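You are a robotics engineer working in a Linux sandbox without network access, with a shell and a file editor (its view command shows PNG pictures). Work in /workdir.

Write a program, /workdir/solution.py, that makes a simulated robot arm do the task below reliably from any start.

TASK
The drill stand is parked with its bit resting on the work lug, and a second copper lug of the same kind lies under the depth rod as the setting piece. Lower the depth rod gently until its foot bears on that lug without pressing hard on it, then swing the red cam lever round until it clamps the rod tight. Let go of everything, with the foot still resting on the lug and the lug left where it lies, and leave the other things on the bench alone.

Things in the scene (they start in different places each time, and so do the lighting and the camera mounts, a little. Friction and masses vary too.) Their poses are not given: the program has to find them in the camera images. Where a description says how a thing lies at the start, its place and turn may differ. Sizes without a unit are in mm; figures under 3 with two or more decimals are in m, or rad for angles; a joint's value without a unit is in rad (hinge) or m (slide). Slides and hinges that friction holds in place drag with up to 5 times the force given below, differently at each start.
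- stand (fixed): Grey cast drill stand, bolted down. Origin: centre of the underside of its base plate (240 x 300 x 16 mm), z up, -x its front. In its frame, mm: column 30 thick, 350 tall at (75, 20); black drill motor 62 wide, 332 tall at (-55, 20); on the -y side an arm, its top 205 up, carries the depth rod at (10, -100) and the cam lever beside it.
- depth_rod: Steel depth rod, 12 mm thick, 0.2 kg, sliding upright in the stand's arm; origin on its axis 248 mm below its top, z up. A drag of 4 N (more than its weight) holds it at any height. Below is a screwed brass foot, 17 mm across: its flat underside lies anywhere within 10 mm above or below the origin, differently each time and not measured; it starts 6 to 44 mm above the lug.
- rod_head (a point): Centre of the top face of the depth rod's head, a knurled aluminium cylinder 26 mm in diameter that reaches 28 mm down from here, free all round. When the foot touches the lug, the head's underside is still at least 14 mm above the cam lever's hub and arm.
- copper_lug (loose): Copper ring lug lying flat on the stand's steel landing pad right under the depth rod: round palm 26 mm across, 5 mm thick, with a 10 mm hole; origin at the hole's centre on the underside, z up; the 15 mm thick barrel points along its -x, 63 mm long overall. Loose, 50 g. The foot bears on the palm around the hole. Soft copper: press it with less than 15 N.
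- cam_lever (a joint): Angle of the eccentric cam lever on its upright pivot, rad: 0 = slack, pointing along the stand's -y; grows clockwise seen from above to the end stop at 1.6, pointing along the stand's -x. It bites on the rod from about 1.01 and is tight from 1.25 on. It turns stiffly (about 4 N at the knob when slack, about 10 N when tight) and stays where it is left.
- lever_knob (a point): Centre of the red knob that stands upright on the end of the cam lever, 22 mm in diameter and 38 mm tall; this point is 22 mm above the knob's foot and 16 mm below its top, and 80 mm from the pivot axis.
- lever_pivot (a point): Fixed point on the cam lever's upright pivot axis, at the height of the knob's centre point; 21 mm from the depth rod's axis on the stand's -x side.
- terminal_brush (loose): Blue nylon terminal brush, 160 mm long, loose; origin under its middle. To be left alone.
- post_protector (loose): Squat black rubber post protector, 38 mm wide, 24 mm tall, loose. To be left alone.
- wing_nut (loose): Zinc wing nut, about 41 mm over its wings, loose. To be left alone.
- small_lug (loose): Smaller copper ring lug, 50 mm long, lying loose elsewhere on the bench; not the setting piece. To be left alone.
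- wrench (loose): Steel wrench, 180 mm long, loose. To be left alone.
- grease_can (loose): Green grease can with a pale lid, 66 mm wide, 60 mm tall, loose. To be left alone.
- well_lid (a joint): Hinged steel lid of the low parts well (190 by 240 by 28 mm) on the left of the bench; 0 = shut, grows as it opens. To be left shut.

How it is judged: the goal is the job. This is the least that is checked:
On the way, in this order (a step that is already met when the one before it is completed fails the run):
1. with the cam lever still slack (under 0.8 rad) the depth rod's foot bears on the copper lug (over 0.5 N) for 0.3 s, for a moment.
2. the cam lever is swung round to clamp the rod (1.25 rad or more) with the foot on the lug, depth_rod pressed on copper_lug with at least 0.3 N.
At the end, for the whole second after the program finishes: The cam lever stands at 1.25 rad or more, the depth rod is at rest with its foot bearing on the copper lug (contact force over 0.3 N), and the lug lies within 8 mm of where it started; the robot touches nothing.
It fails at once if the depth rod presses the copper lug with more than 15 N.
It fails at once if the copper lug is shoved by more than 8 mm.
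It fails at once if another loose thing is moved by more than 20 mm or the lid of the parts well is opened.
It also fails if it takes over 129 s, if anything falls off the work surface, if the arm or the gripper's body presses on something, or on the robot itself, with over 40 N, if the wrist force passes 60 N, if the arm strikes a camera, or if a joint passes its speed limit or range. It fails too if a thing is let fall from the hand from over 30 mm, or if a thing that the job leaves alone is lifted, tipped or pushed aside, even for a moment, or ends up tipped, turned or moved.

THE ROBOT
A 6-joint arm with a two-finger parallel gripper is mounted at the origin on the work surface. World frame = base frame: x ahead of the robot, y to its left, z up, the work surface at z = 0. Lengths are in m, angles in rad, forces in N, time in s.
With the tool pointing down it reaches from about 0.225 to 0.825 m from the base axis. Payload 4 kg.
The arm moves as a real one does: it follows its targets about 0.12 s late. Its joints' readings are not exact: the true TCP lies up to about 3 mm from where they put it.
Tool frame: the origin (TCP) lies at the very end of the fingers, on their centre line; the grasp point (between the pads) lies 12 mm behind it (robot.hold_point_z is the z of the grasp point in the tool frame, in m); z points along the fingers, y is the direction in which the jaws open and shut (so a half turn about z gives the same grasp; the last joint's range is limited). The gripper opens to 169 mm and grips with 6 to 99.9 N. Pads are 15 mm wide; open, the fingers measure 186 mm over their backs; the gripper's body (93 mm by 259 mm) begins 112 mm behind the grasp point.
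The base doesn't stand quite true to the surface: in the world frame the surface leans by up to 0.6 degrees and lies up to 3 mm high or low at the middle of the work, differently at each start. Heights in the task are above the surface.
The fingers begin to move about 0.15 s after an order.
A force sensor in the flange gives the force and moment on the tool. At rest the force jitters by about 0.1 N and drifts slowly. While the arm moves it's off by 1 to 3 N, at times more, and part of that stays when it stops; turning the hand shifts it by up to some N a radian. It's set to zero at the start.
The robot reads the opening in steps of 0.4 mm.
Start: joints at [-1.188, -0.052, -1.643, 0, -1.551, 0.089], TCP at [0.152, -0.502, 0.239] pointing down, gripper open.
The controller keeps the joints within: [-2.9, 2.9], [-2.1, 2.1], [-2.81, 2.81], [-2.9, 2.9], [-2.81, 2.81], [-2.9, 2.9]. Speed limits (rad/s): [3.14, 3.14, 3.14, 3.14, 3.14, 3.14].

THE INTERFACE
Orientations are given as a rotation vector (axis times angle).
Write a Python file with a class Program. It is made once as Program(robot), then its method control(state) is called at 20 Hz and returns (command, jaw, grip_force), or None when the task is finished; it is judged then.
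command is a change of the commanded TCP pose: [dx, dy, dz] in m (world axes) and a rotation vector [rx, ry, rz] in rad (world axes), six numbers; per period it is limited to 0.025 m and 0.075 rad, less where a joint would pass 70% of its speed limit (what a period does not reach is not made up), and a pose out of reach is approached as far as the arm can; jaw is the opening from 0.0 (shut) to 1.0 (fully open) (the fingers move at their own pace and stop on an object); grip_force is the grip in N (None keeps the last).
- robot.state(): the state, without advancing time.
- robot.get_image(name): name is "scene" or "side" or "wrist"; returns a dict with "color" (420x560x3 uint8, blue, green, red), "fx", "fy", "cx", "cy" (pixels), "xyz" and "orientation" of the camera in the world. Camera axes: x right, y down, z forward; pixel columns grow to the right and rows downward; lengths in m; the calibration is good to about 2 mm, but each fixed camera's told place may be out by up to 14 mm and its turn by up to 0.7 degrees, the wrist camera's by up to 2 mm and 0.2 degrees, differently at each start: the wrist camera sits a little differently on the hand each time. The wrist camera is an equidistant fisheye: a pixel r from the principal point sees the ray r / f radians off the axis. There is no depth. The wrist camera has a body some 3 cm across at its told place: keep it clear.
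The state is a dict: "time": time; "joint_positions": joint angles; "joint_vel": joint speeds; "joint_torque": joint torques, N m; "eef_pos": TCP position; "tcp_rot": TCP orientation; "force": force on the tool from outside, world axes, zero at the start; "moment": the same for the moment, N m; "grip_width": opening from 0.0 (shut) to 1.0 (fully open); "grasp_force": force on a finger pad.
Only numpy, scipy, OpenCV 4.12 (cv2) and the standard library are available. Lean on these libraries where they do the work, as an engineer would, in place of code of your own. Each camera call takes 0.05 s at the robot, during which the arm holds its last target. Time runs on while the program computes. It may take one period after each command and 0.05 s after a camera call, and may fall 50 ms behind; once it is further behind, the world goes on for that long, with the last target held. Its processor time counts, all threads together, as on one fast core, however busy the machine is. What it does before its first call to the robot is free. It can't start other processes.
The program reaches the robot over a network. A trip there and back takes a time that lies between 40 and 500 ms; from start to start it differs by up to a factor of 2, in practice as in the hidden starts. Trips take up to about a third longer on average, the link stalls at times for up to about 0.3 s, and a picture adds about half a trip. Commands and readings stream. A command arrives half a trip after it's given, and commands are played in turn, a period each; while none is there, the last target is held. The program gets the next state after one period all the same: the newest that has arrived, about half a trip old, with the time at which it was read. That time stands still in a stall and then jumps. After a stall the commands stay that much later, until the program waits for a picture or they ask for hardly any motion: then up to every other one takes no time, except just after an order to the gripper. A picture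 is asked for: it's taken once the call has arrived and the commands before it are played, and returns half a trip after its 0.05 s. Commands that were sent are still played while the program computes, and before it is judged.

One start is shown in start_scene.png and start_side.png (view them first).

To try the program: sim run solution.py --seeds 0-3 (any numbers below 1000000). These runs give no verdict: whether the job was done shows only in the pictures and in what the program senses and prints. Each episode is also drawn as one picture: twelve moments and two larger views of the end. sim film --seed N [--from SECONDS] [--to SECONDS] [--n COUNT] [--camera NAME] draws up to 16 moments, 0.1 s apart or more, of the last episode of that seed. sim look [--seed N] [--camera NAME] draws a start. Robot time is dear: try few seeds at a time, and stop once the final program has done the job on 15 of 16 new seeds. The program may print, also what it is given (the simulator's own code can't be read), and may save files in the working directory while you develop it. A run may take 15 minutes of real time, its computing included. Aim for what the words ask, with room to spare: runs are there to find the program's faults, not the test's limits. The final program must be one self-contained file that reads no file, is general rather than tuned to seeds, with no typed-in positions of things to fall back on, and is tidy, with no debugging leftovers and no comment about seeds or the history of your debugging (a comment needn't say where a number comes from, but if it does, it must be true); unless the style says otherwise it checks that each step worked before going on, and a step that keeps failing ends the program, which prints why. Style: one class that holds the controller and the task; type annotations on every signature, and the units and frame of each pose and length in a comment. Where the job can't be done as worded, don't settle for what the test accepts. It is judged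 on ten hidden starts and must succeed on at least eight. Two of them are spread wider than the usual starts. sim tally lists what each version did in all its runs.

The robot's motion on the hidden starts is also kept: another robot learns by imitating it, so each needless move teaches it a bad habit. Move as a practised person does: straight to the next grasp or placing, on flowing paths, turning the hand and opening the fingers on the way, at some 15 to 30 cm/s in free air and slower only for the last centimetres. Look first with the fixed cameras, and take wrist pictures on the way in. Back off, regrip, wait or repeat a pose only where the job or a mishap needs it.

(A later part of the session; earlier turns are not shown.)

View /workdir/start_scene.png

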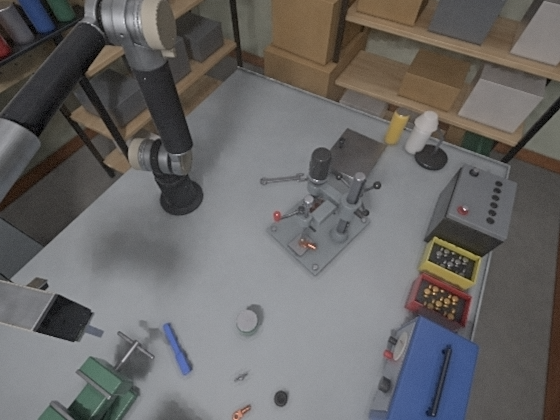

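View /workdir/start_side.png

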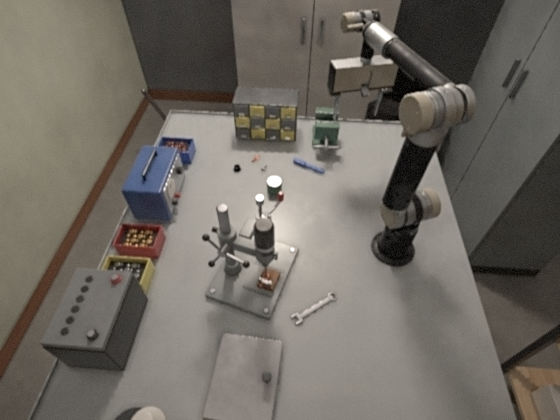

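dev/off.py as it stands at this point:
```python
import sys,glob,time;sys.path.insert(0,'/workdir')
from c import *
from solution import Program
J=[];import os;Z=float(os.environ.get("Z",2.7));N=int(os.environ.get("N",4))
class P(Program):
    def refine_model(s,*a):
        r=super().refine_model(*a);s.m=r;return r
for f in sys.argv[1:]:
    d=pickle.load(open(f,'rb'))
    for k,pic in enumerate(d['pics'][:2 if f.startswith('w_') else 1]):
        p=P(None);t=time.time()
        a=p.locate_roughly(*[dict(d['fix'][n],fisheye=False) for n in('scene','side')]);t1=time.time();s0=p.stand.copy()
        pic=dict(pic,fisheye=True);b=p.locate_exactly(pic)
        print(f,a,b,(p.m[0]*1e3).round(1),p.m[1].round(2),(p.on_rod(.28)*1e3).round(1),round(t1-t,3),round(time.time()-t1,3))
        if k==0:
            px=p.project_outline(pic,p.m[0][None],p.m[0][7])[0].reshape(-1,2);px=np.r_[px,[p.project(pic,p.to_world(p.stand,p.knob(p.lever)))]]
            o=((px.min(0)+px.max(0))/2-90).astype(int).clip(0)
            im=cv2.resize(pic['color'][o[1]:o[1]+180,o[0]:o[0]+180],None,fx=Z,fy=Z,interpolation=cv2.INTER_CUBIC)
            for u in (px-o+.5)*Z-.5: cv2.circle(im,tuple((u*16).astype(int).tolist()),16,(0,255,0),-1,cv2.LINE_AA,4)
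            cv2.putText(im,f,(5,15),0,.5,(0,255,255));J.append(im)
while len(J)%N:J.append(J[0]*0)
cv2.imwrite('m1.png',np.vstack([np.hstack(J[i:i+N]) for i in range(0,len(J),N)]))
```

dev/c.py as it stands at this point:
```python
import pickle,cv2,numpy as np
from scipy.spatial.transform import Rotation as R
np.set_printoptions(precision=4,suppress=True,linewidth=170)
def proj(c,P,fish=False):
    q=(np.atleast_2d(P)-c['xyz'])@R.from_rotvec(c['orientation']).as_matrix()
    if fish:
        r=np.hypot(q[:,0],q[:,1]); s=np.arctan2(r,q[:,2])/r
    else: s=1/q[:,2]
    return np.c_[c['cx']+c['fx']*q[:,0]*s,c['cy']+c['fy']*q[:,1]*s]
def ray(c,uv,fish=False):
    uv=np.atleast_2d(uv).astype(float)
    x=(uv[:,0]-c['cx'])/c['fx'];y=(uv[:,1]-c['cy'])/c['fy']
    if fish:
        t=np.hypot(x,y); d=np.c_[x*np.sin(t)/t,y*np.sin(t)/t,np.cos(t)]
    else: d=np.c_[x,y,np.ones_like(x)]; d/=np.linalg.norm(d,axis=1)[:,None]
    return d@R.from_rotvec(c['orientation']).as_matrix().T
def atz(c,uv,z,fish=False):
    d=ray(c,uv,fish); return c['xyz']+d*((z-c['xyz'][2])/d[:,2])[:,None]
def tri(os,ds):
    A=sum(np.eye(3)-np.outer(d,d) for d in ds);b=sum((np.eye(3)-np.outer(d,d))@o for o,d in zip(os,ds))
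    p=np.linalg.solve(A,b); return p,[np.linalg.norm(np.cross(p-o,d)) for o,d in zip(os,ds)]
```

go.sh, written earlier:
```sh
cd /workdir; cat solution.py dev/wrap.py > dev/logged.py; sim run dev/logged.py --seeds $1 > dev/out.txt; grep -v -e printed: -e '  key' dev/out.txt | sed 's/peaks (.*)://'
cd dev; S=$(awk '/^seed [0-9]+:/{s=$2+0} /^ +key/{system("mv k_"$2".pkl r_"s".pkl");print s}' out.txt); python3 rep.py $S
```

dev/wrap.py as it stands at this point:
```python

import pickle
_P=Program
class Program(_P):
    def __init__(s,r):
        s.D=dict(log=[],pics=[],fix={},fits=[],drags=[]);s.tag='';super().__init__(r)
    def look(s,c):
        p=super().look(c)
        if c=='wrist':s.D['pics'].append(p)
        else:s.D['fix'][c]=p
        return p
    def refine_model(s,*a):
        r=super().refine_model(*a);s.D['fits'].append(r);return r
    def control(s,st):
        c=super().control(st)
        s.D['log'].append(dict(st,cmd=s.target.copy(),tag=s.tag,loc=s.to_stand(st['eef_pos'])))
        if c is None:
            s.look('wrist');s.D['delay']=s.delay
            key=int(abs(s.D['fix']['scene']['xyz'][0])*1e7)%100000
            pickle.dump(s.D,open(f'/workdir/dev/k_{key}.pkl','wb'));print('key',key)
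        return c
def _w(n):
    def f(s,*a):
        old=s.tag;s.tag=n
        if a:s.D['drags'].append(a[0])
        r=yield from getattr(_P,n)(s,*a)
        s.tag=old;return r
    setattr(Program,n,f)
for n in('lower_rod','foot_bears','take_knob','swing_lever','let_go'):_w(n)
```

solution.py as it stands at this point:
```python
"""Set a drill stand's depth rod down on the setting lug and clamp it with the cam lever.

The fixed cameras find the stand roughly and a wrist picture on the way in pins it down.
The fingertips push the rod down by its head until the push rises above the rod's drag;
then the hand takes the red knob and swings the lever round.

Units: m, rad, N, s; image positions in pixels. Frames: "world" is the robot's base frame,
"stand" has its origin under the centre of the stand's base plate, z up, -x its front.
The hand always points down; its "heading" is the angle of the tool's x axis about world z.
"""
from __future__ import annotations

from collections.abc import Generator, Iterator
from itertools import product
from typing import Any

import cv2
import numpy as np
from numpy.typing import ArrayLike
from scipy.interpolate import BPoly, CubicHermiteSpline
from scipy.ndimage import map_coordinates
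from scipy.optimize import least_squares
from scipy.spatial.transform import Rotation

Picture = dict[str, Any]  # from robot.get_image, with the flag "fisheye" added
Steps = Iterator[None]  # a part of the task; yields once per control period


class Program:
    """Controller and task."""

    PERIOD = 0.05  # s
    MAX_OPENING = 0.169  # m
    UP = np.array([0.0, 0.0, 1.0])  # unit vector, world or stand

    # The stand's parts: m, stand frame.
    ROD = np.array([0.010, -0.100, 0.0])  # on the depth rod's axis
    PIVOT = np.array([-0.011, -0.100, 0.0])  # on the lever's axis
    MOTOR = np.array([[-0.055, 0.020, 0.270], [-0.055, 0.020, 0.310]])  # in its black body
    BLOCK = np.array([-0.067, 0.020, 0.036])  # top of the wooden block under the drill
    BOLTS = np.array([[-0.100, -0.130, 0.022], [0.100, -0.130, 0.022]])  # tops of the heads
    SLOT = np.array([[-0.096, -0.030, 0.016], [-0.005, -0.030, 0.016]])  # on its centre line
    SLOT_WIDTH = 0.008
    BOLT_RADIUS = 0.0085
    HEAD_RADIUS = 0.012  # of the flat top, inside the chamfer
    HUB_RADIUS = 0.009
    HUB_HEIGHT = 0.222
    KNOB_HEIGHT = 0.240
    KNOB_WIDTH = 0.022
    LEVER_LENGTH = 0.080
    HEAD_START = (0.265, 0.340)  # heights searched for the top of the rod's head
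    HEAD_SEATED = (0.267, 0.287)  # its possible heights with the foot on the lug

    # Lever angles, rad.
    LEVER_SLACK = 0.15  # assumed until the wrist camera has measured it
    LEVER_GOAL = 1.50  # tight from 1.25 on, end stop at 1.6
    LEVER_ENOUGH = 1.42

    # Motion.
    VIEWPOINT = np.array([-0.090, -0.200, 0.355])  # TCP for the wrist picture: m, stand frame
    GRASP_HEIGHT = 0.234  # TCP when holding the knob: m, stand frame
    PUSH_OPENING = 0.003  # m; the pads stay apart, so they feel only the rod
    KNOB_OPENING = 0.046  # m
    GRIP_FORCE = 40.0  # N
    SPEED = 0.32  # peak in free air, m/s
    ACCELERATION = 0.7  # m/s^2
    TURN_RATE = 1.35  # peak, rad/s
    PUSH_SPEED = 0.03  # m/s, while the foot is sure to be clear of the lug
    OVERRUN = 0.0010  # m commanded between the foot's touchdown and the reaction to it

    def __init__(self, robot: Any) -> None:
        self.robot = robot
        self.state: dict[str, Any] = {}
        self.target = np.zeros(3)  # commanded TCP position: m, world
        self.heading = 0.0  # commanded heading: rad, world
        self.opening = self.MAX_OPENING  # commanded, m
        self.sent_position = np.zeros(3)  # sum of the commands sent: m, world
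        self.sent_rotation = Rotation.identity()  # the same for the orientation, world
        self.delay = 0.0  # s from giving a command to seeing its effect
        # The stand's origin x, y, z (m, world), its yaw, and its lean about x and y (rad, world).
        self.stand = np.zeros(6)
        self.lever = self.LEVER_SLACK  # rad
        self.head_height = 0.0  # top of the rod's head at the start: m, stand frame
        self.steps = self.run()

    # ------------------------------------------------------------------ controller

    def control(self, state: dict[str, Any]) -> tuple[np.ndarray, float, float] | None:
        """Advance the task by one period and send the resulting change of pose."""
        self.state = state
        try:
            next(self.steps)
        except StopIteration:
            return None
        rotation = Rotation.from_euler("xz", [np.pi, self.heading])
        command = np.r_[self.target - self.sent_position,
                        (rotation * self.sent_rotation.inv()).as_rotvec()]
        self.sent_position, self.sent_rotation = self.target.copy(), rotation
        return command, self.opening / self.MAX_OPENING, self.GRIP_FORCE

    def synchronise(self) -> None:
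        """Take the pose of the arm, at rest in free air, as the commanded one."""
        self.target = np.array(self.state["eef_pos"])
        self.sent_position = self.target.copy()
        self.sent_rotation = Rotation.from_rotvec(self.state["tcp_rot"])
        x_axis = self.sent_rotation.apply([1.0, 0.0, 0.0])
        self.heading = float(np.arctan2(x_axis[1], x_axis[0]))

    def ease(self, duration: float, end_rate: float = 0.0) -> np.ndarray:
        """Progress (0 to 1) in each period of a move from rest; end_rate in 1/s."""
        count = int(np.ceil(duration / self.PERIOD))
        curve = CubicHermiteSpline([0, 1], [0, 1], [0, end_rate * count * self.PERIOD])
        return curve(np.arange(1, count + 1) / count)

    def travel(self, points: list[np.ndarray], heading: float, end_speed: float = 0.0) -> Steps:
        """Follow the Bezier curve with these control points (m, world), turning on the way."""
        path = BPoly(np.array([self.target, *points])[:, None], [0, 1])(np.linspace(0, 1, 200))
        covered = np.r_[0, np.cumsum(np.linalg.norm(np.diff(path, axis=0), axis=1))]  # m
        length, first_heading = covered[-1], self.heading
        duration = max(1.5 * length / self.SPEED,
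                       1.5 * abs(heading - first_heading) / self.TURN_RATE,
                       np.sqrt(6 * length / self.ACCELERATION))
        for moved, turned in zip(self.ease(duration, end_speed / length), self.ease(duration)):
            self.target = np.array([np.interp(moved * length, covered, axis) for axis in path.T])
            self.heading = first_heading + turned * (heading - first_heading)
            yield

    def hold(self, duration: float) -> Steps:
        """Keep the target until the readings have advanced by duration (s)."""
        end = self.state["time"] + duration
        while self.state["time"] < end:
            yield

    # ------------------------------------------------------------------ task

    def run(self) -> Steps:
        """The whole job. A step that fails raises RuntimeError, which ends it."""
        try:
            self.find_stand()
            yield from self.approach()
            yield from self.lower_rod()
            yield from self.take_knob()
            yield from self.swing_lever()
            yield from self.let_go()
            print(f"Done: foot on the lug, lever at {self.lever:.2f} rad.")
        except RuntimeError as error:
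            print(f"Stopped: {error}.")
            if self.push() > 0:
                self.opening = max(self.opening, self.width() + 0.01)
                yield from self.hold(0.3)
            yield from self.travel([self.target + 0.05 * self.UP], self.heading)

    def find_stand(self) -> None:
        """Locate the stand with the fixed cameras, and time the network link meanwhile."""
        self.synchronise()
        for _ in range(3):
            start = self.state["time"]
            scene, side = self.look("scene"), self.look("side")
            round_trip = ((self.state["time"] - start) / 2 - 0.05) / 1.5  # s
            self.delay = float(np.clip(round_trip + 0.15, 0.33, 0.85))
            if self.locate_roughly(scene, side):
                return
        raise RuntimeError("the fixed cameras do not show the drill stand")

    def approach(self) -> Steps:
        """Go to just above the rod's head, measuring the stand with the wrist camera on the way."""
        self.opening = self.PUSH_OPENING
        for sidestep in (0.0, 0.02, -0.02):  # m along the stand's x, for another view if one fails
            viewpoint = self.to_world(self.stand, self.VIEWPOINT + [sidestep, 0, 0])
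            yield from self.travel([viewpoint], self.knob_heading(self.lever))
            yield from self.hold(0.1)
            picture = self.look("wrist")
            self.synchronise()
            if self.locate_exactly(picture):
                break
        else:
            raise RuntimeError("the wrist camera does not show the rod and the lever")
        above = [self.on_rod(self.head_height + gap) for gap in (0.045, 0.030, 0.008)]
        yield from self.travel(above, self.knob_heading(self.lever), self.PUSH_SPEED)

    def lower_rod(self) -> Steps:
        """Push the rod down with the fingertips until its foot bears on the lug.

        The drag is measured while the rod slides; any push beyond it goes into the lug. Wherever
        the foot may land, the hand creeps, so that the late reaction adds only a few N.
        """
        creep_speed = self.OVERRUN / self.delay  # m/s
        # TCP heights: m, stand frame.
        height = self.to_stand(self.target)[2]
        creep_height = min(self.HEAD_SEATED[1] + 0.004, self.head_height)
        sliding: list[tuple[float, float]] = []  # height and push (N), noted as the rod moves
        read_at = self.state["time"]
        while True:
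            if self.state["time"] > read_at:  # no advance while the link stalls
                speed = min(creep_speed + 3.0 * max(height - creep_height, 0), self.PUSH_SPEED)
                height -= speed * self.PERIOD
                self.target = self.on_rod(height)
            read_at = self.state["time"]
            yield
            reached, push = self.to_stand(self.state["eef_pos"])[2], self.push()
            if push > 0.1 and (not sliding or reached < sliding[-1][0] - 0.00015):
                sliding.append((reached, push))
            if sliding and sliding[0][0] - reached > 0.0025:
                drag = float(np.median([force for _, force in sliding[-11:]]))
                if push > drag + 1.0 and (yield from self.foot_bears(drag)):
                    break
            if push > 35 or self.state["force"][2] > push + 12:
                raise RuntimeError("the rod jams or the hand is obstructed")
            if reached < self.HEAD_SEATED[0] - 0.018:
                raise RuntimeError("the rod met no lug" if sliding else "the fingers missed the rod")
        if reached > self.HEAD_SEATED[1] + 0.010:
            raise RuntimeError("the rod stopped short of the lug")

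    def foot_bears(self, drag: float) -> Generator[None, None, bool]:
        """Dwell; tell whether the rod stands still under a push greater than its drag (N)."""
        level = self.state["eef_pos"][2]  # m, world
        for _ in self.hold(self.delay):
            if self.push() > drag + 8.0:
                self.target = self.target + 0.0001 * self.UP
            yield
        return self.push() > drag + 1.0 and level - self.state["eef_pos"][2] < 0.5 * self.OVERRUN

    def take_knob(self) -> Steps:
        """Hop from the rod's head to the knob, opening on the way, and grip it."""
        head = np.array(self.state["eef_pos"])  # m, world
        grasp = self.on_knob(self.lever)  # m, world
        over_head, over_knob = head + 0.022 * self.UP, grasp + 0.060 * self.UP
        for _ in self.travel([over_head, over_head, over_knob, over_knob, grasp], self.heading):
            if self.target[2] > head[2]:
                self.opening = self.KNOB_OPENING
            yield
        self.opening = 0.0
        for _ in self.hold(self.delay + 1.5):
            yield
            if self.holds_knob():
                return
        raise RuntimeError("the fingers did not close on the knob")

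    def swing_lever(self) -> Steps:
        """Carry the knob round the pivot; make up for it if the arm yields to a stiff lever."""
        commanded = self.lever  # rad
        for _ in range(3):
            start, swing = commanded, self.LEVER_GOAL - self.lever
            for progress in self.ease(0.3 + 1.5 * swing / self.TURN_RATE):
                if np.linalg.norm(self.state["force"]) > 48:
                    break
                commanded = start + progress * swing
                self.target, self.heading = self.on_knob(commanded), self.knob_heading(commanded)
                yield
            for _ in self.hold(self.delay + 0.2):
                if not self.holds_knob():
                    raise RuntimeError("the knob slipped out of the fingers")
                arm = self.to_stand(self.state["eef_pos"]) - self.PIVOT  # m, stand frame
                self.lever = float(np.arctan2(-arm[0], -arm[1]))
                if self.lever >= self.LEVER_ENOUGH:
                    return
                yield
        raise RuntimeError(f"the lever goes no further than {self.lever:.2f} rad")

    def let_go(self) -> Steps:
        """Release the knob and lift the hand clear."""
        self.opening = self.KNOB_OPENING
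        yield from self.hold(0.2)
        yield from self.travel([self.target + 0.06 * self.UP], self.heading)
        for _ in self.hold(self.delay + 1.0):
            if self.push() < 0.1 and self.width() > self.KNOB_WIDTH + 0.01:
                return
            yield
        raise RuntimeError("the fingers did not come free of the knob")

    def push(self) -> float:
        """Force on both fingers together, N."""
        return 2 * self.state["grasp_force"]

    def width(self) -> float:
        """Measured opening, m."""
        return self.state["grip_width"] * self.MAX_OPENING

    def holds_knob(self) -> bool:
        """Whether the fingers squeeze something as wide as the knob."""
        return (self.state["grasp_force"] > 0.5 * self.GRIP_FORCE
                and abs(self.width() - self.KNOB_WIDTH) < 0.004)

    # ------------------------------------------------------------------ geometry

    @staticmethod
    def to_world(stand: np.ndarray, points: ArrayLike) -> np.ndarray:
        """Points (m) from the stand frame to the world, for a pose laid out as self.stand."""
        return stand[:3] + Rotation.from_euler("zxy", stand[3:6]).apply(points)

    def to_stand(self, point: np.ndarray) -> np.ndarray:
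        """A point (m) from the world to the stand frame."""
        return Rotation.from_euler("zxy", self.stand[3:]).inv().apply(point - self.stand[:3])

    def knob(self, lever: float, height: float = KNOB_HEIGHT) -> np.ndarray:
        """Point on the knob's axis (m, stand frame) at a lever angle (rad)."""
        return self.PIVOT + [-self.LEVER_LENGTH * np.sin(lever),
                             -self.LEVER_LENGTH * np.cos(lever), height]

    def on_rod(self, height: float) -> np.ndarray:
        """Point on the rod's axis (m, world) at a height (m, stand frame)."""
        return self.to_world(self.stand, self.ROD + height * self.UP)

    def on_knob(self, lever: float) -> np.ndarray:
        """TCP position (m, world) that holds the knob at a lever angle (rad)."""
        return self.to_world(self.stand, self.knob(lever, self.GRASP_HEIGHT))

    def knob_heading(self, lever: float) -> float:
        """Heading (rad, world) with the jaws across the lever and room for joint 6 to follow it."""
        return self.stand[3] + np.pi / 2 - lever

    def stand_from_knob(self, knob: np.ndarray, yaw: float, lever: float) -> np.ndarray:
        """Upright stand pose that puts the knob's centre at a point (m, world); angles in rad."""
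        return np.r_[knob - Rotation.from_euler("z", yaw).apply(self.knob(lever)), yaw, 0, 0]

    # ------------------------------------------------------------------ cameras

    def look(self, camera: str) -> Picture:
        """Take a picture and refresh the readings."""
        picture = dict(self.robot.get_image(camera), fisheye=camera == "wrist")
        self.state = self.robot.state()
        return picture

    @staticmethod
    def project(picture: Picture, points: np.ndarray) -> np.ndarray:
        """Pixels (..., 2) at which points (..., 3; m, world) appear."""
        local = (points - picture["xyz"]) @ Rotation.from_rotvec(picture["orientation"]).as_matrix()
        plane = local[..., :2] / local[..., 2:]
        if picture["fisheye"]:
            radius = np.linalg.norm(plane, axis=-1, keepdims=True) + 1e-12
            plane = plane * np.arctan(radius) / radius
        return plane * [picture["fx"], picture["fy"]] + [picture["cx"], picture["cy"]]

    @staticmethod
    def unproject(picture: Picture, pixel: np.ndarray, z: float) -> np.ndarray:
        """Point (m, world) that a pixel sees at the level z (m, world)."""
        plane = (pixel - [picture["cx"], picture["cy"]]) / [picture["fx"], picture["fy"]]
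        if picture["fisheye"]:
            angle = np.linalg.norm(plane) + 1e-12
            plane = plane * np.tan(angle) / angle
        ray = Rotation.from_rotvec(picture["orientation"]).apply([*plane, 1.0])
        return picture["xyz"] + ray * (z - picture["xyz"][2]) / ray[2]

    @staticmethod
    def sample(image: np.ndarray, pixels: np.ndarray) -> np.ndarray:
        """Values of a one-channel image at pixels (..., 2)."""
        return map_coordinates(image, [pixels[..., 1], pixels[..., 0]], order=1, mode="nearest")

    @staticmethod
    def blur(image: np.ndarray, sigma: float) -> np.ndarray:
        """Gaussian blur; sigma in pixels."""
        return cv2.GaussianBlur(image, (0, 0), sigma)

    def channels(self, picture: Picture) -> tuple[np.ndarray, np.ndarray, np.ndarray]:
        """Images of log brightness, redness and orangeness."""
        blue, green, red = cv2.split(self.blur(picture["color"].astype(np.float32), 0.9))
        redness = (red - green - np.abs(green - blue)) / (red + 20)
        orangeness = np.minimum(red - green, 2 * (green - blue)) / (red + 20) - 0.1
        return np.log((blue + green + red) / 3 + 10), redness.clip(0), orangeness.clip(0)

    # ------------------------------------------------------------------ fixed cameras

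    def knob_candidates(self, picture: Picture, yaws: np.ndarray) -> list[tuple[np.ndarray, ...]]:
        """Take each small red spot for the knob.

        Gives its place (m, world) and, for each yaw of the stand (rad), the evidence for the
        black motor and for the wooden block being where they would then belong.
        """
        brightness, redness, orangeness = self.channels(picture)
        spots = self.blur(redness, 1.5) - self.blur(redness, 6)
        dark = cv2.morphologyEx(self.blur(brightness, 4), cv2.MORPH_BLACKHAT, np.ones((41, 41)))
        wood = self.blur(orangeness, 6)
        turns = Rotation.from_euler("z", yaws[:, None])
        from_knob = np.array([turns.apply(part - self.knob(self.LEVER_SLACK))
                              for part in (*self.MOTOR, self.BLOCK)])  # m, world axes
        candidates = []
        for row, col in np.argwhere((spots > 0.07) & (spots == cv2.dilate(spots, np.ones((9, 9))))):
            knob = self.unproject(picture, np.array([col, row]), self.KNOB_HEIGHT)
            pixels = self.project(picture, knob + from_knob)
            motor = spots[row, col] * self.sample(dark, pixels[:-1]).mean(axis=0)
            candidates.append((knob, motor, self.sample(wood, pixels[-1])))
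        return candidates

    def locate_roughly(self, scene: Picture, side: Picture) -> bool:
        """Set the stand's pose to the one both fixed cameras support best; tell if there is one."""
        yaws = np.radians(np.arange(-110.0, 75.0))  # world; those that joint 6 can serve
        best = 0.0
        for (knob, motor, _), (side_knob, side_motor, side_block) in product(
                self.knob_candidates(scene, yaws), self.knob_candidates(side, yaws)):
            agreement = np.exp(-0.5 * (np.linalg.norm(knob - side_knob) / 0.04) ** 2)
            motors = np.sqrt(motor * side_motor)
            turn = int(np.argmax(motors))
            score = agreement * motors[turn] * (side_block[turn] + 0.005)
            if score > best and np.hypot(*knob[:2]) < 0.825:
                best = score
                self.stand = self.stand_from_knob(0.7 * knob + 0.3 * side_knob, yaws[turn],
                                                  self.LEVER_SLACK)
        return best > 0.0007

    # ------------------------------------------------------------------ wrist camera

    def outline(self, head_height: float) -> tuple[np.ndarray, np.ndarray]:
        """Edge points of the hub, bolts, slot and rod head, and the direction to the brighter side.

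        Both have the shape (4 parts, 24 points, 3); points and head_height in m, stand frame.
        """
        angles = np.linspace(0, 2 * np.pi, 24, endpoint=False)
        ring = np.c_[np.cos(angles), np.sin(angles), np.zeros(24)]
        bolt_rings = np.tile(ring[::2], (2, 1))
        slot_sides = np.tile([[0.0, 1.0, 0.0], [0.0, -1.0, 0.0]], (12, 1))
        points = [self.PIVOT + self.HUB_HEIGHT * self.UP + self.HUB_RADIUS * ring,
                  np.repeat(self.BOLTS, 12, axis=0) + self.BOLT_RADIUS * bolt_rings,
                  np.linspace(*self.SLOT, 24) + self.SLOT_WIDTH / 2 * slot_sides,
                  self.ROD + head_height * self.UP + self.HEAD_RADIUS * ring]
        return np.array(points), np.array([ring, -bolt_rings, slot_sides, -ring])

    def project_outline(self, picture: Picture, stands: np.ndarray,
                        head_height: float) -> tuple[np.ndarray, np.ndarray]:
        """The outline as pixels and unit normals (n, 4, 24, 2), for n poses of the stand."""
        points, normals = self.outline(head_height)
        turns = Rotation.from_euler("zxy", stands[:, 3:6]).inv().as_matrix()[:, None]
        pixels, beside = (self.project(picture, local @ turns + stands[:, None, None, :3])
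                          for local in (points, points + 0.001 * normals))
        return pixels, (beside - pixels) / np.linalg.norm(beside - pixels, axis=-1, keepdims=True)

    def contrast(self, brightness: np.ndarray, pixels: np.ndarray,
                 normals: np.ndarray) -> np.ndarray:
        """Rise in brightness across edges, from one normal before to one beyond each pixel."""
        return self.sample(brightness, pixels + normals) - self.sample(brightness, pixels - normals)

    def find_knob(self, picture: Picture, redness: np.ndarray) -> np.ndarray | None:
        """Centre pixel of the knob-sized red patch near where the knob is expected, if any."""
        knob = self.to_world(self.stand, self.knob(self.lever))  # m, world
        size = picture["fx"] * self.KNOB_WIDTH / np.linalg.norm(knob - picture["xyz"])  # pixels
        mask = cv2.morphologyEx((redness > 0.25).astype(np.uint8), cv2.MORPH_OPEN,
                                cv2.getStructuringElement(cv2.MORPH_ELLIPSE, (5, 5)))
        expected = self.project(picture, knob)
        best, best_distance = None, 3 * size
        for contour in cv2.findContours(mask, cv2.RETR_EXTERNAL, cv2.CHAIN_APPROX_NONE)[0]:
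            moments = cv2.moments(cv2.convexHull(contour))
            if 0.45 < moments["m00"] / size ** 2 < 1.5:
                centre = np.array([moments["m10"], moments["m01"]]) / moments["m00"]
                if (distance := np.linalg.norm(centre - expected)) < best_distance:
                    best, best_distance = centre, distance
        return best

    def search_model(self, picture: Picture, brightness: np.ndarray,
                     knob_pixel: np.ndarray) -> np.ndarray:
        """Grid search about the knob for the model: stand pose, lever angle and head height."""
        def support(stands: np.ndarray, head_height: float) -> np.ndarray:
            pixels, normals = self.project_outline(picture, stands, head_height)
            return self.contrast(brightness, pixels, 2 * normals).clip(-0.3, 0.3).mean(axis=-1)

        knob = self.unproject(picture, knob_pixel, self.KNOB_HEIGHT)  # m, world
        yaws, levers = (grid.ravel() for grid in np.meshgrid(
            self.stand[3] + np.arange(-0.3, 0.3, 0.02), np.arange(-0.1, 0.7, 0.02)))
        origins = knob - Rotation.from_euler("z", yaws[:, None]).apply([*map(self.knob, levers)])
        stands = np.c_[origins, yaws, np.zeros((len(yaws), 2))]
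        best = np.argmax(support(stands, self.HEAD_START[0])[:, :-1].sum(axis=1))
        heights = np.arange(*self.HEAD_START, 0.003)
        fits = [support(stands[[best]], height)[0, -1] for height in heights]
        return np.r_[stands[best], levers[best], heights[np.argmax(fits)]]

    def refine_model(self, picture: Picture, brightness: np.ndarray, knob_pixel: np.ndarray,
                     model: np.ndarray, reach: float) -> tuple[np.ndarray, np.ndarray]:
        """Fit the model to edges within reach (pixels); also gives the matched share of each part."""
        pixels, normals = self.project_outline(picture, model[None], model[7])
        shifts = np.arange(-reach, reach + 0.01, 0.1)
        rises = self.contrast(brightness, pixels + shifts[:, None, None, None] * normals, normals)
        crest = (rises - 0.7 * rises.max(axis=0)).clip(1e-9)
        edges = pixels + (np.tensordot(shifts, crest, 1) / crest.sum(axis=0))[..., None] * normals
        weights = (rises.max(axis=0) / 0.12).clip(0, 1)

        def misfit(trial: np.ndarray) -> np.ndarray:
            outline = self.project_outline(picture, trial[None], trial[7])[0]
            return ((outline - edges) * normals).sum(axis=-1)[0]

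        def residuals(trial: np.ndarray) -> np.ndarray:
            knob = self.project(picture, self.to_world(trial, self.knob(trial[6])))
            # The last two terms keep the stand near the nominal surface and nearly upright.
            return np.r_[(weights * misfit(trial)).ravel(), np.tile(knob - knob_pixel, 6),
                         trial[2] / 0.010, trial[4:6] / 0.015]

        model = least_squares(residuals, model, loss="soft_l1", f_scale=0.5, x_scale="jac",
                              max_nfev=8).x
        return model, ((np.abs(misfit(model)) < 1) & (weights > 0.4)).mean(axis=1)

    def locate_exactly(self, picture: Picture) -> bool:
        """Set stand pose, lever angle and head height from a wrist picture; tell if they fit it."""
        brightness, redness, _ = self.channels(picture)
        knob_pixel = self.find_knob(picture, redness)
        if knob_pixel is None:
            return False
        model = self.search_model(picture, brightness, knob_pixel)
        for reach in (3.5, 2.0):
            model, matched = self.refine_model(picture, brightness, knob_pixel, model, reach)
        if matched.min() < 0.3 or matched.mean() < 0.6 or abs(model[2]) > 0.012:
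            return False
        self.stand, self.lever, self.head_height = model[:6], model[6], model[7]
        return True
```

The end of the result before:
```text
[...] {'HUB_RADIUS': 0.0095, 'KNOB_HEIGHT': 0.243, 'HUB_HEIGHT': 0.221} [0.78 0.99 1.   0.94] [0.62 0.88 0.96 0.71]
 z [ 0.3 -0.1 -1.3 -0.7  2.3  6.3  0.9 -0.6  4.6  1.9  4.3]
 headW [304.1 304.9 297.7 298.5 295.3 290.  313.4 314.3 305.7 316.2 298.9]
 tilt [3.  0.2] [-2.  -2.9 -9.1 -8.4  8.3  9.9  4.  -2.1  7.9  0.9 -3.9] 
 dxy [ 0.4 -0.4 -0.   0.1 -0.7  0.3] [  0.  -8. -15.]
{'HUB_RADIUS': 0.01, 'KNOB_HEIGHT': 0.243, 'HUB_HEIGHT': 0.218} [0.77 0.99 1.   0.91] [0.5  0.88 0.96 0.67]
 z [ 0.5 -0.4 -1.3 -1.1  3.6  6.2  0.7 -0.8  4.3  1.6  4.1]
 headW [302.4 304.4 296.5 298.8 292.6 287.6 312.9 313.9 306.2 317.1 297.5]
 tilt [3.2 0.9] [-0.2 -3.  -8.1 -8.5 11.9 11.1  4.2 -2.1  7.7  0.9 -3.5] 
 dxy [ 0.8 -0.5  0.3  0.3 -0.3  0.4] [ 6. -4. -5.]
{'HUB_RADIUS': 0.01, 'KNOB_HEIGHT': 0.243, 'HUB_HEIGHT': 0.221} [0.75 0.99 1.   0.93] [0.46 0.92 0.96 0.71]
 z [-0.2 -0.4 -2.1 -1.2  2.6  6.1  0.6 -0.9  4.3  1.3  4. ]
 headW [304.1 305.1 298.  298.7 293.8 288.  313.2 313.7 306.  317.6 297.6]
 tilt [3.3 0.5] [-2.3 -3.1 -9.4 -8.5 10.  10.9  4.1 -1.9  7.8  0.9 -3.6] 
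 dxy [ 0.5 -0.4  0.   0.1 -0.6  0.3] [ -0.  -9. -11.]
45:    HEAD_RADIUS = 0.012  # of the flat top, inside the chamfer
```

```bash
cd /workdir; python3 - <<'E'
s=open('solution.py').read()
for a,b in [("HUB_RADIUS = 0.009\n","HUB_RADIUS = 0.0092\n"),("HUB_HEIGHT = 0.222","HUB_HEIGHT = 0.221"),("KNOB_HEIGHT = 0.240","KNOB_HEIGHT = 0.243"),
("LEVER_GOAL = 1.50","LEVER_GOAL = 1.53"),("LEVER_ENOUGH = 1.42","LEVER_ENOUGH = 1.44"),("OVERRUN = 0.0010","OVERRUN = 0.0011"),("HEAD_SEATED[0] - 0.018","HEAD_SEATED[0] - 0.010"),("matched.min() < 0.3","matched.min() < 0.25"),
("""                yield from self.hold(0.3)
            yield from self.travel""","""                yield from self.hold(0.3)
                yield from self.travel""")]:
    assert a in s,a; s=s.replace(a,b)
open('solution.py','w').write(s)
E
sed -i 's/\.24+m/.243+m/' dev/rep.py
cat solution.py > dev/retouch.py; cat >> dev/retouch.py <<'E'
_P=Program
class Program(_P):
    def take_knob(s):
        z=s.state['eef_pos'][2]; print('seated',z*1e3,s.push())
        while s.push()>0: s.target=s.target+[0,0,.00004]; yield
        yield from s.hold(1.5); o=[]
        for i in range(300):
            s.target=s.target-[0,0,.00001]; yield
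            o.append((round(s.state['time'],2),round(float(s.state['eef_pos'][2]-z)*1e3,2),round(float(s.push()),2)))
            if s.push()>4:break
        print(o[-60:]); raise RuntimeError('test over')
    def foot_bears(s,d):
        print('drag',d); return (yield from super().foot_bears(d))
E
sim run dev/retouch.py --seeds 2
```

```text
seed 2: ran (28.62 s, 0.09 s of it while the program computed)
  peaks (forces smoothed over 0.04 s; joint_speed as a share of its limit): {'wrist_N': 6.99, 'joint_speed': 0.24}
  printed:
    drag 1.1767847836017609
    seated 281.0385506161199 6.794421073209378
    [(23.0, 0.34, 0.0), (23.05, 0.32, 0.0), (23.09, 0.35, 0.0), (23.16, 0.33, 0.0), (23.19, 0.3, 0.0), (23.24, 0.32, 0.0), (23.3, 0.29, 0.0), (23.33, 0.29, 0.0), (23.39, 0.3, 0.0), (23.45, 0.25, 0.0), (23.49, 0.25, 0.0), (23.54, 0.26, 0.0), (23.6, 0.19, 0.0), (23.66, 0.22, 0.0), (23.7, 0.2, 0.0), (23.75, 0.2, 0.0), (23.8, 0.21, 0.0), (23.86, 0.19, 0.0), (23.9, 0.2, 0.0), (23.94, 0.18, 0.0), (24.0, 0.15, 0.0), (24.06, 0.13, 0.0), (24.1, 0.14, 0.0), (24.14, 0.14, 0.0), (24.19, 0.1, 0.02), (24.24, 0.11, 0.07), (24.3, 0.12, 0.14), (24.35, 0.09, 0.19), (24.38, 0.11, 0.23), (24.46, 0.09, 0.35), (24.5, 0.09, 0.42), (24.56, 0.06, 0.53), (24.61, 0.09, 0.53), (24.65, 0.09, 0.46), (24.7, 0.07, 0.49), (24.76, 0.04, 0.55), (24.8, 0.08, 0.59), (24.83, 0.04, 0.62), (24.91, 0.09, 0.71), (24.96, 0.09, 0.8), (24.98, 0.08, 0.84), (25.06, 0.06, 1.0), (25.06, 0.06, 1.0), (25.06, 0.06, 1.0), (25.21, 0.08, 1.33), (25.25, 0.09, 1.44), (25.3, 0.05, 1.58), (25.35, 0.06, 1.7), (25.4, 0.06, 1.85), (25.43, 0.06, 1.95), (25.51, 0.04, 2.24), (25.55, 0.05, 2.38), (25.61, 0.04, 2.59), (25.66, 0.05, 2.78), (25.71, 0.03, 2.97), (25.76, 0.02, 3.16), (25.81, 0.04, 3.36), (25.86, 0.05, 3.57), (25.91, 0.06, 3.79), (25.96, 0.02, 4.01)]
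    Stopped: test over.
seed 2 drawn, picture: /workdir/pics/film_24_2.png
1 run
```

```bash
cd /workdir; sed -i 's/if sliding and sliding\[0\]\[0\] - reached > 0.0025/if len(sliding) >= 11 and sliding[0][0] - reached > 0.0025/' solution.py; grep -n "len(sliding)" solution.py; bash dev/go.sh 20-25; cd dev; python3 off.py r_2[0-5].pkl >/dev/null
```

```text
203:            if len(sliding) >= 11 and sliding[0][0] - reached > 0.0025:
seed 20: ran (19.87 s, 0.07 s of it while the program computed)
   {'wrist_N': 6.43, 'joint_speed': 0.38}
    Done: foot on the lug, lever at 1.45 rad.
seed 21: ran (17.16 s, 0.08 s of it while the program computed)
   {'wrist_N': 9.05, 'joint_speed': 0.4}
    Done: foot on the lug, lever at 1.44 rad.
seed 22: ran (18.93 s, 0.07 s of it while the program computed)
   {'wrist_N': 7.74, 'joint_speed': 0.37}
    Done: foot on the lug, lever at 1.44 rad.
seed 23: ran (21.65 s, 0.07 s of it while the program computed)
   {'wrist_N': 8.47, 'joint_speed': 0.41}
    Done: foot on the lug, lever at 1.46 rad.
seed 24: ran (16.85 s, 0.07 s of it while the program computed)
   {'wrist_N': 16.3, 'joint_speed': 0.41}
    Done: foot on the lug, lever at 1.44 rad.
seed 25: ran (20.6 s, 0.07 s of it while the program computed)
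   {'wrist_N': 7.65, 'joint_speed': 0.36}
    Done: foot on the lug, lever at 1.44 rad.
seed 20 drawn, picture: /workdir/pics/film_30_20.png
seed 21 drawn, picture: /workdir/pics/film_30_21.png
seed 22 drawn, picture: /workdir/pics/film_30_22.png
seed 23 drawn, picture: /workdir/pics/film_30_23.png
seed 24 drawn, picture: /workdir/pics/film_30_24.png
seed 25 drawn, picture: /workdir/pics/film_30_25.png
6 run
20: xyz [690.6   1.    6.8] yaw -0.11 lev0 0.25 fit [0.67 1.   1.   0.92] n1 | head 293.9 touch 296.6 seat 274.8 delay 0.39 drag [1.9] peak 4.3 for 0.87s | swingF 13 lever seen 1.53 r 80.3 j6 1.48 T 17.9
21: xyz [660.3 -23.1   1. ] yaw -0.34 lev0 0.06 fit [0.62 1.   0.62 1.  ] n1 | head 295.7 touch 295.2 seat 282.4 delay 0.39 drag [2.1] peak 4.8 for 0.84s | swingF 9 lever seen 1.47 r 80.1 j6 1.40 T 15.2
22: xyz [577.3 -60.8  -1. ] yaw 0.13 lev0 0.23 fit [0.62 1.   1.   1.  ] n1 | head 310.4 touch 312.4 seat 280.4 delay 0.39 drag [1.4] peak 5.7 for 0.84s | swingF 9 lever seen 1.48 r 80.7 j6 1.93 T 17.0
23: xyz [593.2  42.2   5.4] yaw -0.38 lev0 0.15 fit [0.83 1.   1.   1.  ] n1 | head 300.3 touch 298.6 seat 277.0 delay 0.47 drag [1.4] peak 5.8 for 1.09s | swingF 12 lever seen 1.53 r 80.6 j6 1.21 T 19.5
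24: xyz [539.4   5.3   1.5] yaw -0.39 lev0 0.28 fit [0.71 1.   1.   1.  ] n1 | head 298.8 touch 300.0 seat 285.9 delay 0.46 drag [1.9] peak 5.0 for 1.00s | swingF 17 lever seen 1.49 r 77.1 j6 1.23 T 14.8
25: xyz [ 470.9 -130.5    2.5] yaw 0.05 lev0 0.29 fit [0.92 1.   1.   0.92] n1 | head 307.8 touch 309.4 seat 272.6 delay 0.37 drag [2.1] peak 5.3 for 0.80s | swingF 6 lever seen 1.54 r 78.8 j6 2.05 T 18.7
```

```bash
cd /workdir; sed -i 's/HEAD_SEATED = (0.267, 0.287)/HEAD_SEATED = (0.269, 0.289)/' solution.py; grep -n "HEAD_SEATED =" solution.py; sim film --seed 24 --from 9.5 --to 15.5 --n 16 --camera wrist | tee dev/t; cp $(grep -o '/workdir/pics/[^ ]*png' dev/t) dev/m0.png
cd dev; python3 - <<'E'
import sys,glob;sys.path.insert(0,'/workdir')
from c import *
from solution import *
for f in sorted(glob.glob('r_*.pkl')+glob.glob('w_*.pkl')):
    d=pickle.load(open(f,'rb'));p=Program(None);y=np.radians(np.arange(-110.,75))
    A,B=[p.knob_candidates(dict(d['fix'][n],fisheye=False),y) for n in('scene','side')];S=[]
    for (k,m,_),(k2,m2,b) in product(A,B):
        mm=np.sqrt(m*m2);t=mm.argmax()
        if np.hypot(*k[:2])<.825:S.append((np.exp(-.5*(np.linalg.norm(k-k2)/.04)**2)*mm[t]*(b[t]+.005)*1e3,np.linalg.norm(k-k2)*1e3))
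    print(f,np.array(sorted(S)[::-1][:2]).round(1).ravel())
E
```

View /workdir/dev/m0.png

View /workdir/pics/film_30_25.png

```text
52:    HEAD_SEATED = (0.269, 0.289)  # its possible heights with the foot on the lug
picture: /workdir/pics/part_0_24.png
r_2.pkl [ 13.   27.5   0.  108.2]
r_20.pkl [10.  10.9  1.8 47.9]
r_21.pkl [14.  18.   0.4 82.9]
r_22.pkl [ 2.5  8.8  0.1 62.8]
r_23.pkl [10.2 12.5  0.6 53.3]
r_24.pkl [ 13.    8.7   0.1 104.4]
r_25.pkl [ 3.  15.5  0.  98.7]
r_3.pkl [10.6  1.6  0.2 74.9]
r_4.pkl [ 5.1 12.7  0.1 60.6]
w_16308.pkl [10.6  1.6  0.2 74.9]
w_19666.pkl [ 5.2 34.2  0.2 78.2]
w_31263.pkl [ 8.9 19.   0.1 93.4]
w_34250.pkl [12.2  2.1  0.9 59.2]
w_38999.pkl [ 5.1 12.7  0.1 60.6]
w_40291.pkl [  3.   25.4   0.  105.4]
w_4144.pkl [ 7.8 13.1  0.3 79.6]
w_78165.pkl [ 13.   27.5   0.  108.2]
```

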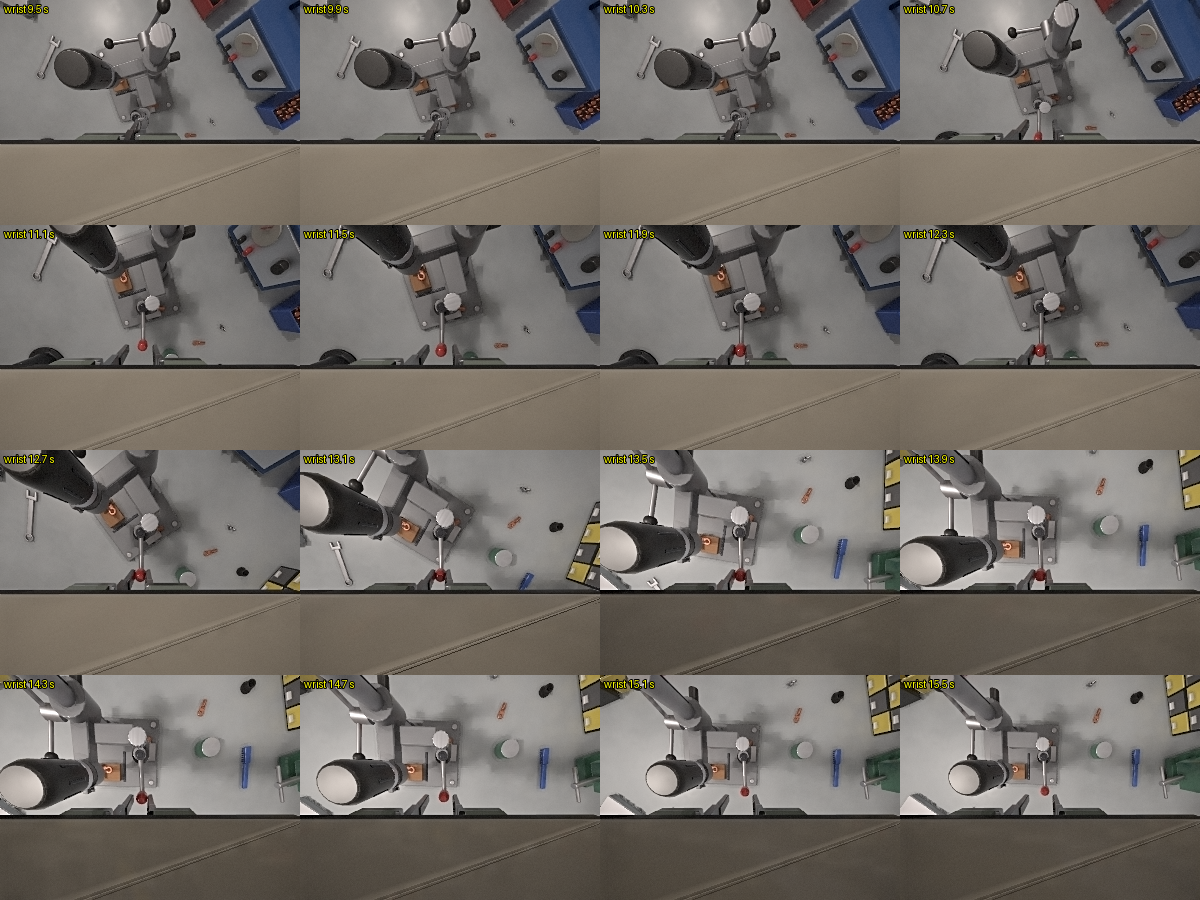

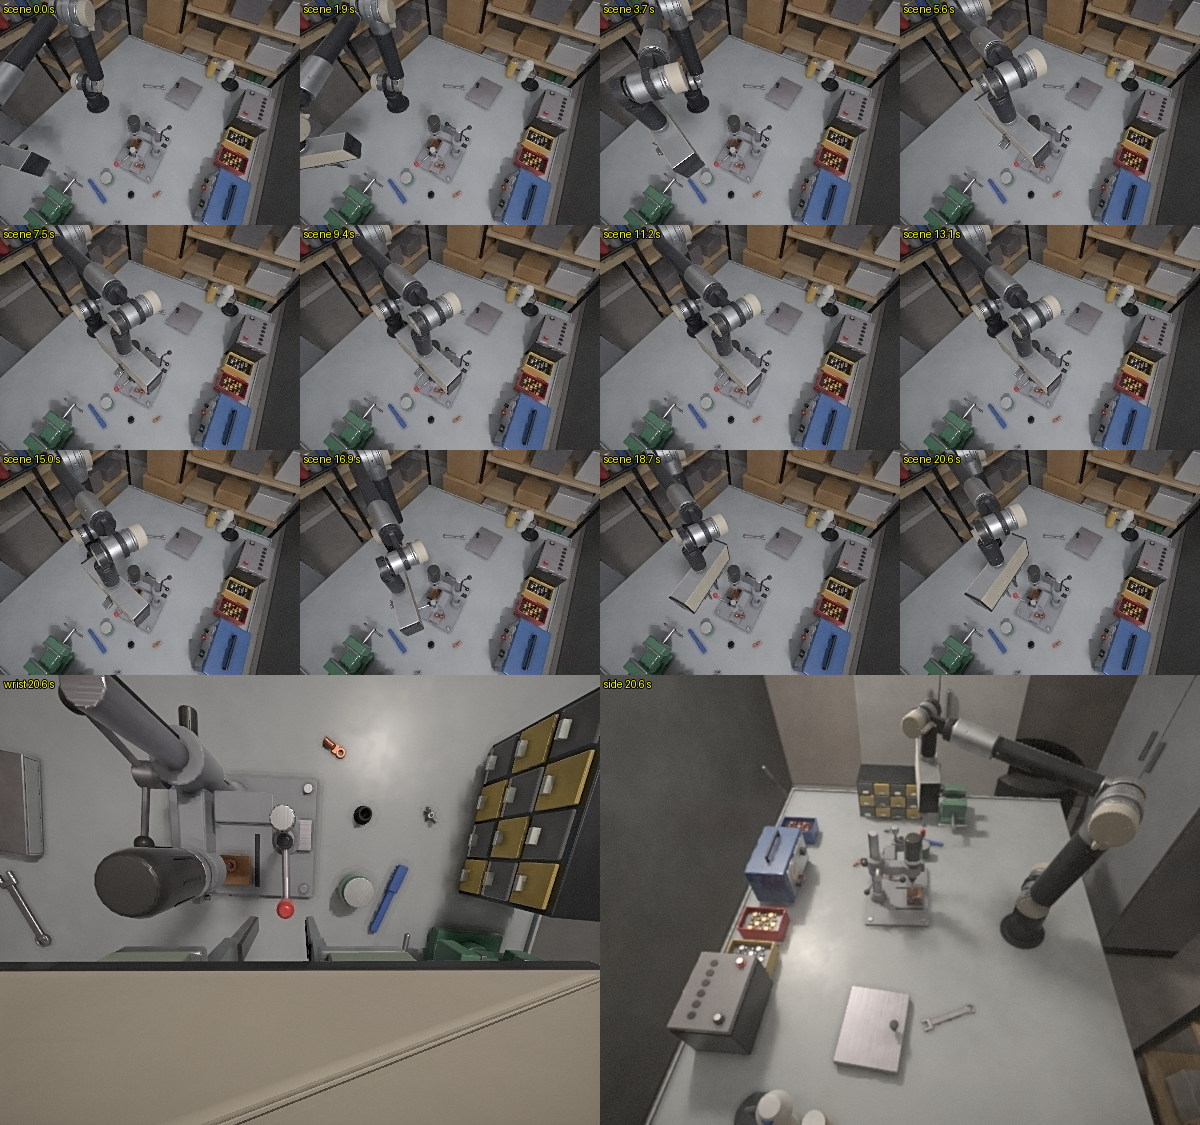

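```bash
cd /workdir/dev; cat > cs.py <<'E'
import sys,glob;sys.path.insert(0,'/workdir')
from c import *
from solution import *
T=[]
for f in ['r_20','r_22','r_25','w_40291']:
    d=pickle.load(open(f+'.pkl','rb'));p=Program(None);y=np.radians(np.arange(-110.,75))
    C=[dict(d['fix'][n],fisheye=False) for n in('scene','side')]
    A,B=[p.knob_candidates(c,y) for c in C];S=[]
    sp=[(lambda r:p.blur(r,1.5)-p.blur(r,6))(p.channels(c)[1]) for c in C]
    for (k,m,b1),(k2,m2,b) in product(A,B):
        mm=np.sqrt(m*m2);t=mm.argmax();s=[p.sample(i,p.project(c,x[None]))[0] for i,c,x in zip(sp,C,(k,k2))]
        if np.hypot(*k[:2])<.825:S.append((np.exp(-.5*(np.linalg.norm(k-k2)/.04)**2)*mm[t]*(b[t]+.005)*1e3,*k[:2],*k2[:2],y[t],*s,m[t]/s[0],m2[t]/s[1],b1[t],b[t]))
    S=np.array(sorted(S)[::-1][:2]);print(f,'\n',S.round(3))
    for c in C:
        u=p.project(c,np.r_[S[0,1:3],.24]+[.02,.1,-.07]).astype(int);T.append(cv2.resize(c['color'][u[1]-70:u[1]+70,u[0]-70:u[0]+70],(420,420),interpolation=cv2.INTER_CUBIC))
cv2.imwrite('m0.png',np.vstack([np.hstack(T[0::2]),np.hstack(T[1::2])]))
E
python3 cs.py
```

View /workdir/dev/m0.png

```text
r_20 
 [[10.021  0.645 -0.176  0.656 -0.173 -0.175  0.296  0.22   0.755  0.861  0.073  0.046]
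 [ 1.813  0.704 -0.169  0.656 -0.173 -0.035  0.11   0.22   0.455  0.569  0.037  0.042]]
r_22 
 [[ 2.522  0.559 -0.234  0.567 -0.233  0.105  0.248  0.178  0.569  0.568  0.035  0.017]
 [ 0.071  0.82  -0.023  0.773  0.019 -0.681  0.094  0.099  0.767  0.195  0.057  0.002]]
r_25 
 [[ 3.029  0.447 -0.313  0.442 -0.299  0.     0.307  0.189  0.61   0.718  0.059  0.015]
 [ 0.03   0.537 -0.269  0.442 -0.299  0.14   0.106  0.189  0.202  0.46   0.001  0.01 ]]
w_40291 
 [[ 3.011  0.501 -0.141  0.48  -0.156 -0.14   0.268  0.174  0.649  0.549  0.001  0.024]
 [ 0.038  0.585 -0.148  0.48  -0.156 -0.017  0.092  0.174  0.173  0.451  0.     0.029]]
```

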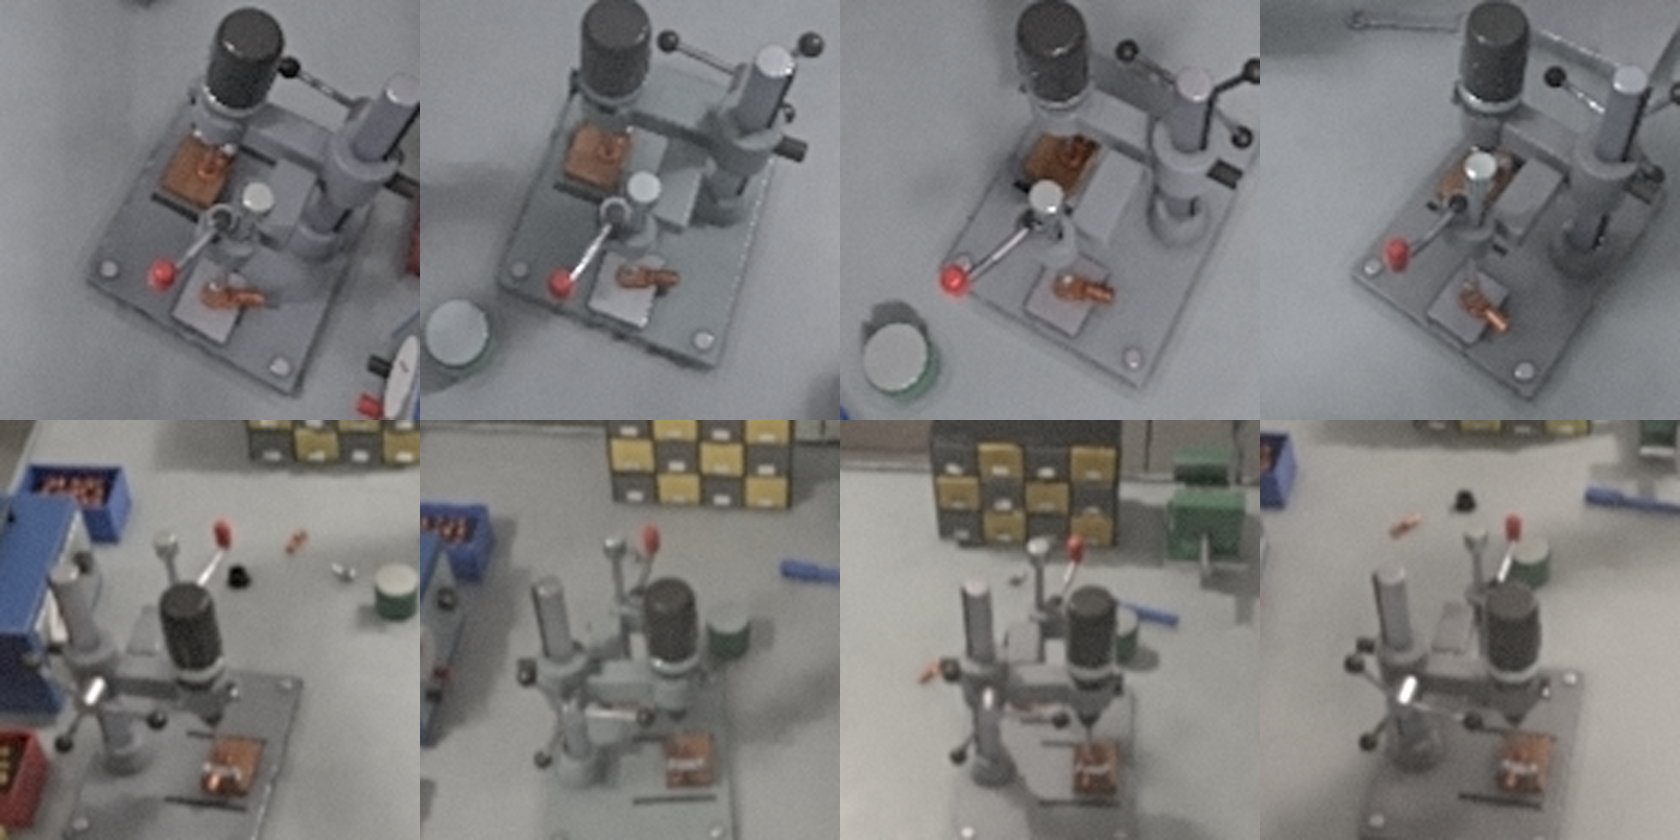

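```bash
cd /workdir; sed -i 's/return best > 0.0007/return best > 0.0003/; s/lever at {self.lever:.2f} rad\./lever past {self.lever:.2f} rad./' solution.py
sed -i "s/s.look('wrist');s.D\['delay'\]/s.look('wrist');s.D['end']=s.robot.get_image('scene');s.D['delay']/" dev/wrap.py; md5sum solution.py; bash dev/go.sh 100-107 | grep -v drawn
```

```text
0073414b4c66ca2f4dd279390fe66148  solution.py
seed 100: ran (22.26 s, 0.07 s of it while the program computed)
   {'wrist_N': 10.42, 'joint_speed': 0.39}
    Done: foot on the lug, lever past 1.47 rad.
seed 101: ran (21.0 s, 0.08 s of it while the program computed)
   {'wrist_N': 7.21, 'joint_speed': 0.4}
    Done: foot on the lug, lever past 1.45 rad.
seed 102: ran (23.36 s, 0.08 s of it while the program computed)
   {'wrist_N': 7.56, 'joint_speed': 0.4}
    Done: foot on the lug, lever past 1.45 rad.
seed 103: ran (22.94 s, 0.07 s of it while the program computed)
   {'wrist_N': 6.93, 'joint_speed': 0.37}
    Done: foot on the lug, lever past 1.44 rad.
seed 104: ran (22.86 s, 0.09 s of it while the program computed)
   {'wrist_N': 7.3, 'joint_speed': 0.4}
    Done: foot on the lug, lever past 1.45 rad.
seed 105: ran (21.26 s, 0.07 s of it while the program computed)
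   {'wrist_N': 10.46, 'joint_speed': 0.39}
    Done: foot on the lug, lever past 1.45 rad.
seed 106: ran (26.91 s, 0.08 s of it while the program computed)
   {'wrist_N': 6.83, 'joint_speed': 0.39}
    Done: foot on the lug, lever past 1.45 rad.
seed 107: ran (18.03 s, 0.07 s of it while the program computed)
   {'wrist_N': 7.1, 'joint_speed': 0.39}
    Done: foot on the lug, lever past 1.44 rad.
8 run
100: xyz [570.1 -19.1   0.2] yaw -0.24 lev0 0.38 fit [0.58 1.   0.96 1.  ] n1 | head 298.8 touch 298.7 seat 271.9 delay 0.41 drag [1.1] peak 5.2 for 0.87s | swingF 10 lever seen 1.54 r 82.0 j6 1.33 T 19.8
101: xyz [553.9  80.2   2.7] yaw -0.11 lev0 0.32 fit [1.   1.   1.   0.96] n1 | head 289.3 touch 292.2 seat 270.5 delay 0.39 drag [1.6] peak 5.5 for 0.83s | swingF 12 lever seen 1.48 r 80.9 j6 1.34 T 18.6
102: xyz [580.2 174.2   0.6] yaw -0.08 lev0 0.03 fit [0.88 1.   1.   0.96] n1 | head 290.2 touch 293.9 seat 273.0 delay 0.46 drag [1.4] peak 5.8 for 1.03s | swingF 7 lever seen 1.45 r 78.7 j6 1.38 T 20.6
103: xyz [621.4  31.4   0.1] yaw 0.12 lev0 0.19 fit [0.71 1.   1.   1.  ] n1 | head 298.6 touch 299.6 seat 277.0 delay 0.47 drag [1.6] peak 5.1 for 1.09s | swingF 7 lever seen 1.52 r 82.2 j6 1.74 T 20.2
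104: xyz [675.1 207.9   4.5] yaw -0.15 lev0 0.02 fit [0.83 0.96 1.   1.  ] n1 | head 294.6 touch 296.8 seat 281.1 delay 0.53 drag [1.9] peak 5.3 for 1.28s | swingF 6 lever seen 1.47 r 80.3 j6 1.27 T 19.9
105: xyz [515.8  92.7   4.5] yaw 0.08 lev0 0.22 fit [0.42 1.   0.88 1.  ] n1 | head 297.9 touch 299.5 seat 273.0 delay 0.35 drag [1.5] peak 6.1 for 0.78s | swingF 15 lever seen 1.44 r 81.4 j6 1.63 T 19.0
106 ERR TypeError("unsupported operand type(s) for -: 'NoneType' and 'list'")
107: xyz [538.2  50.2   1.2] yaw 0.05 lev0 0.09 fit [0.79 1.   1.   1.  ] n1 | head 305.5 touch 308.4 seat 284.3 delay 0.38 drag [1.9] peak 4.8 for 0.82s | swingF 6 lever seen 1.49 r 80.0 j6 1.70 T 15.7
```

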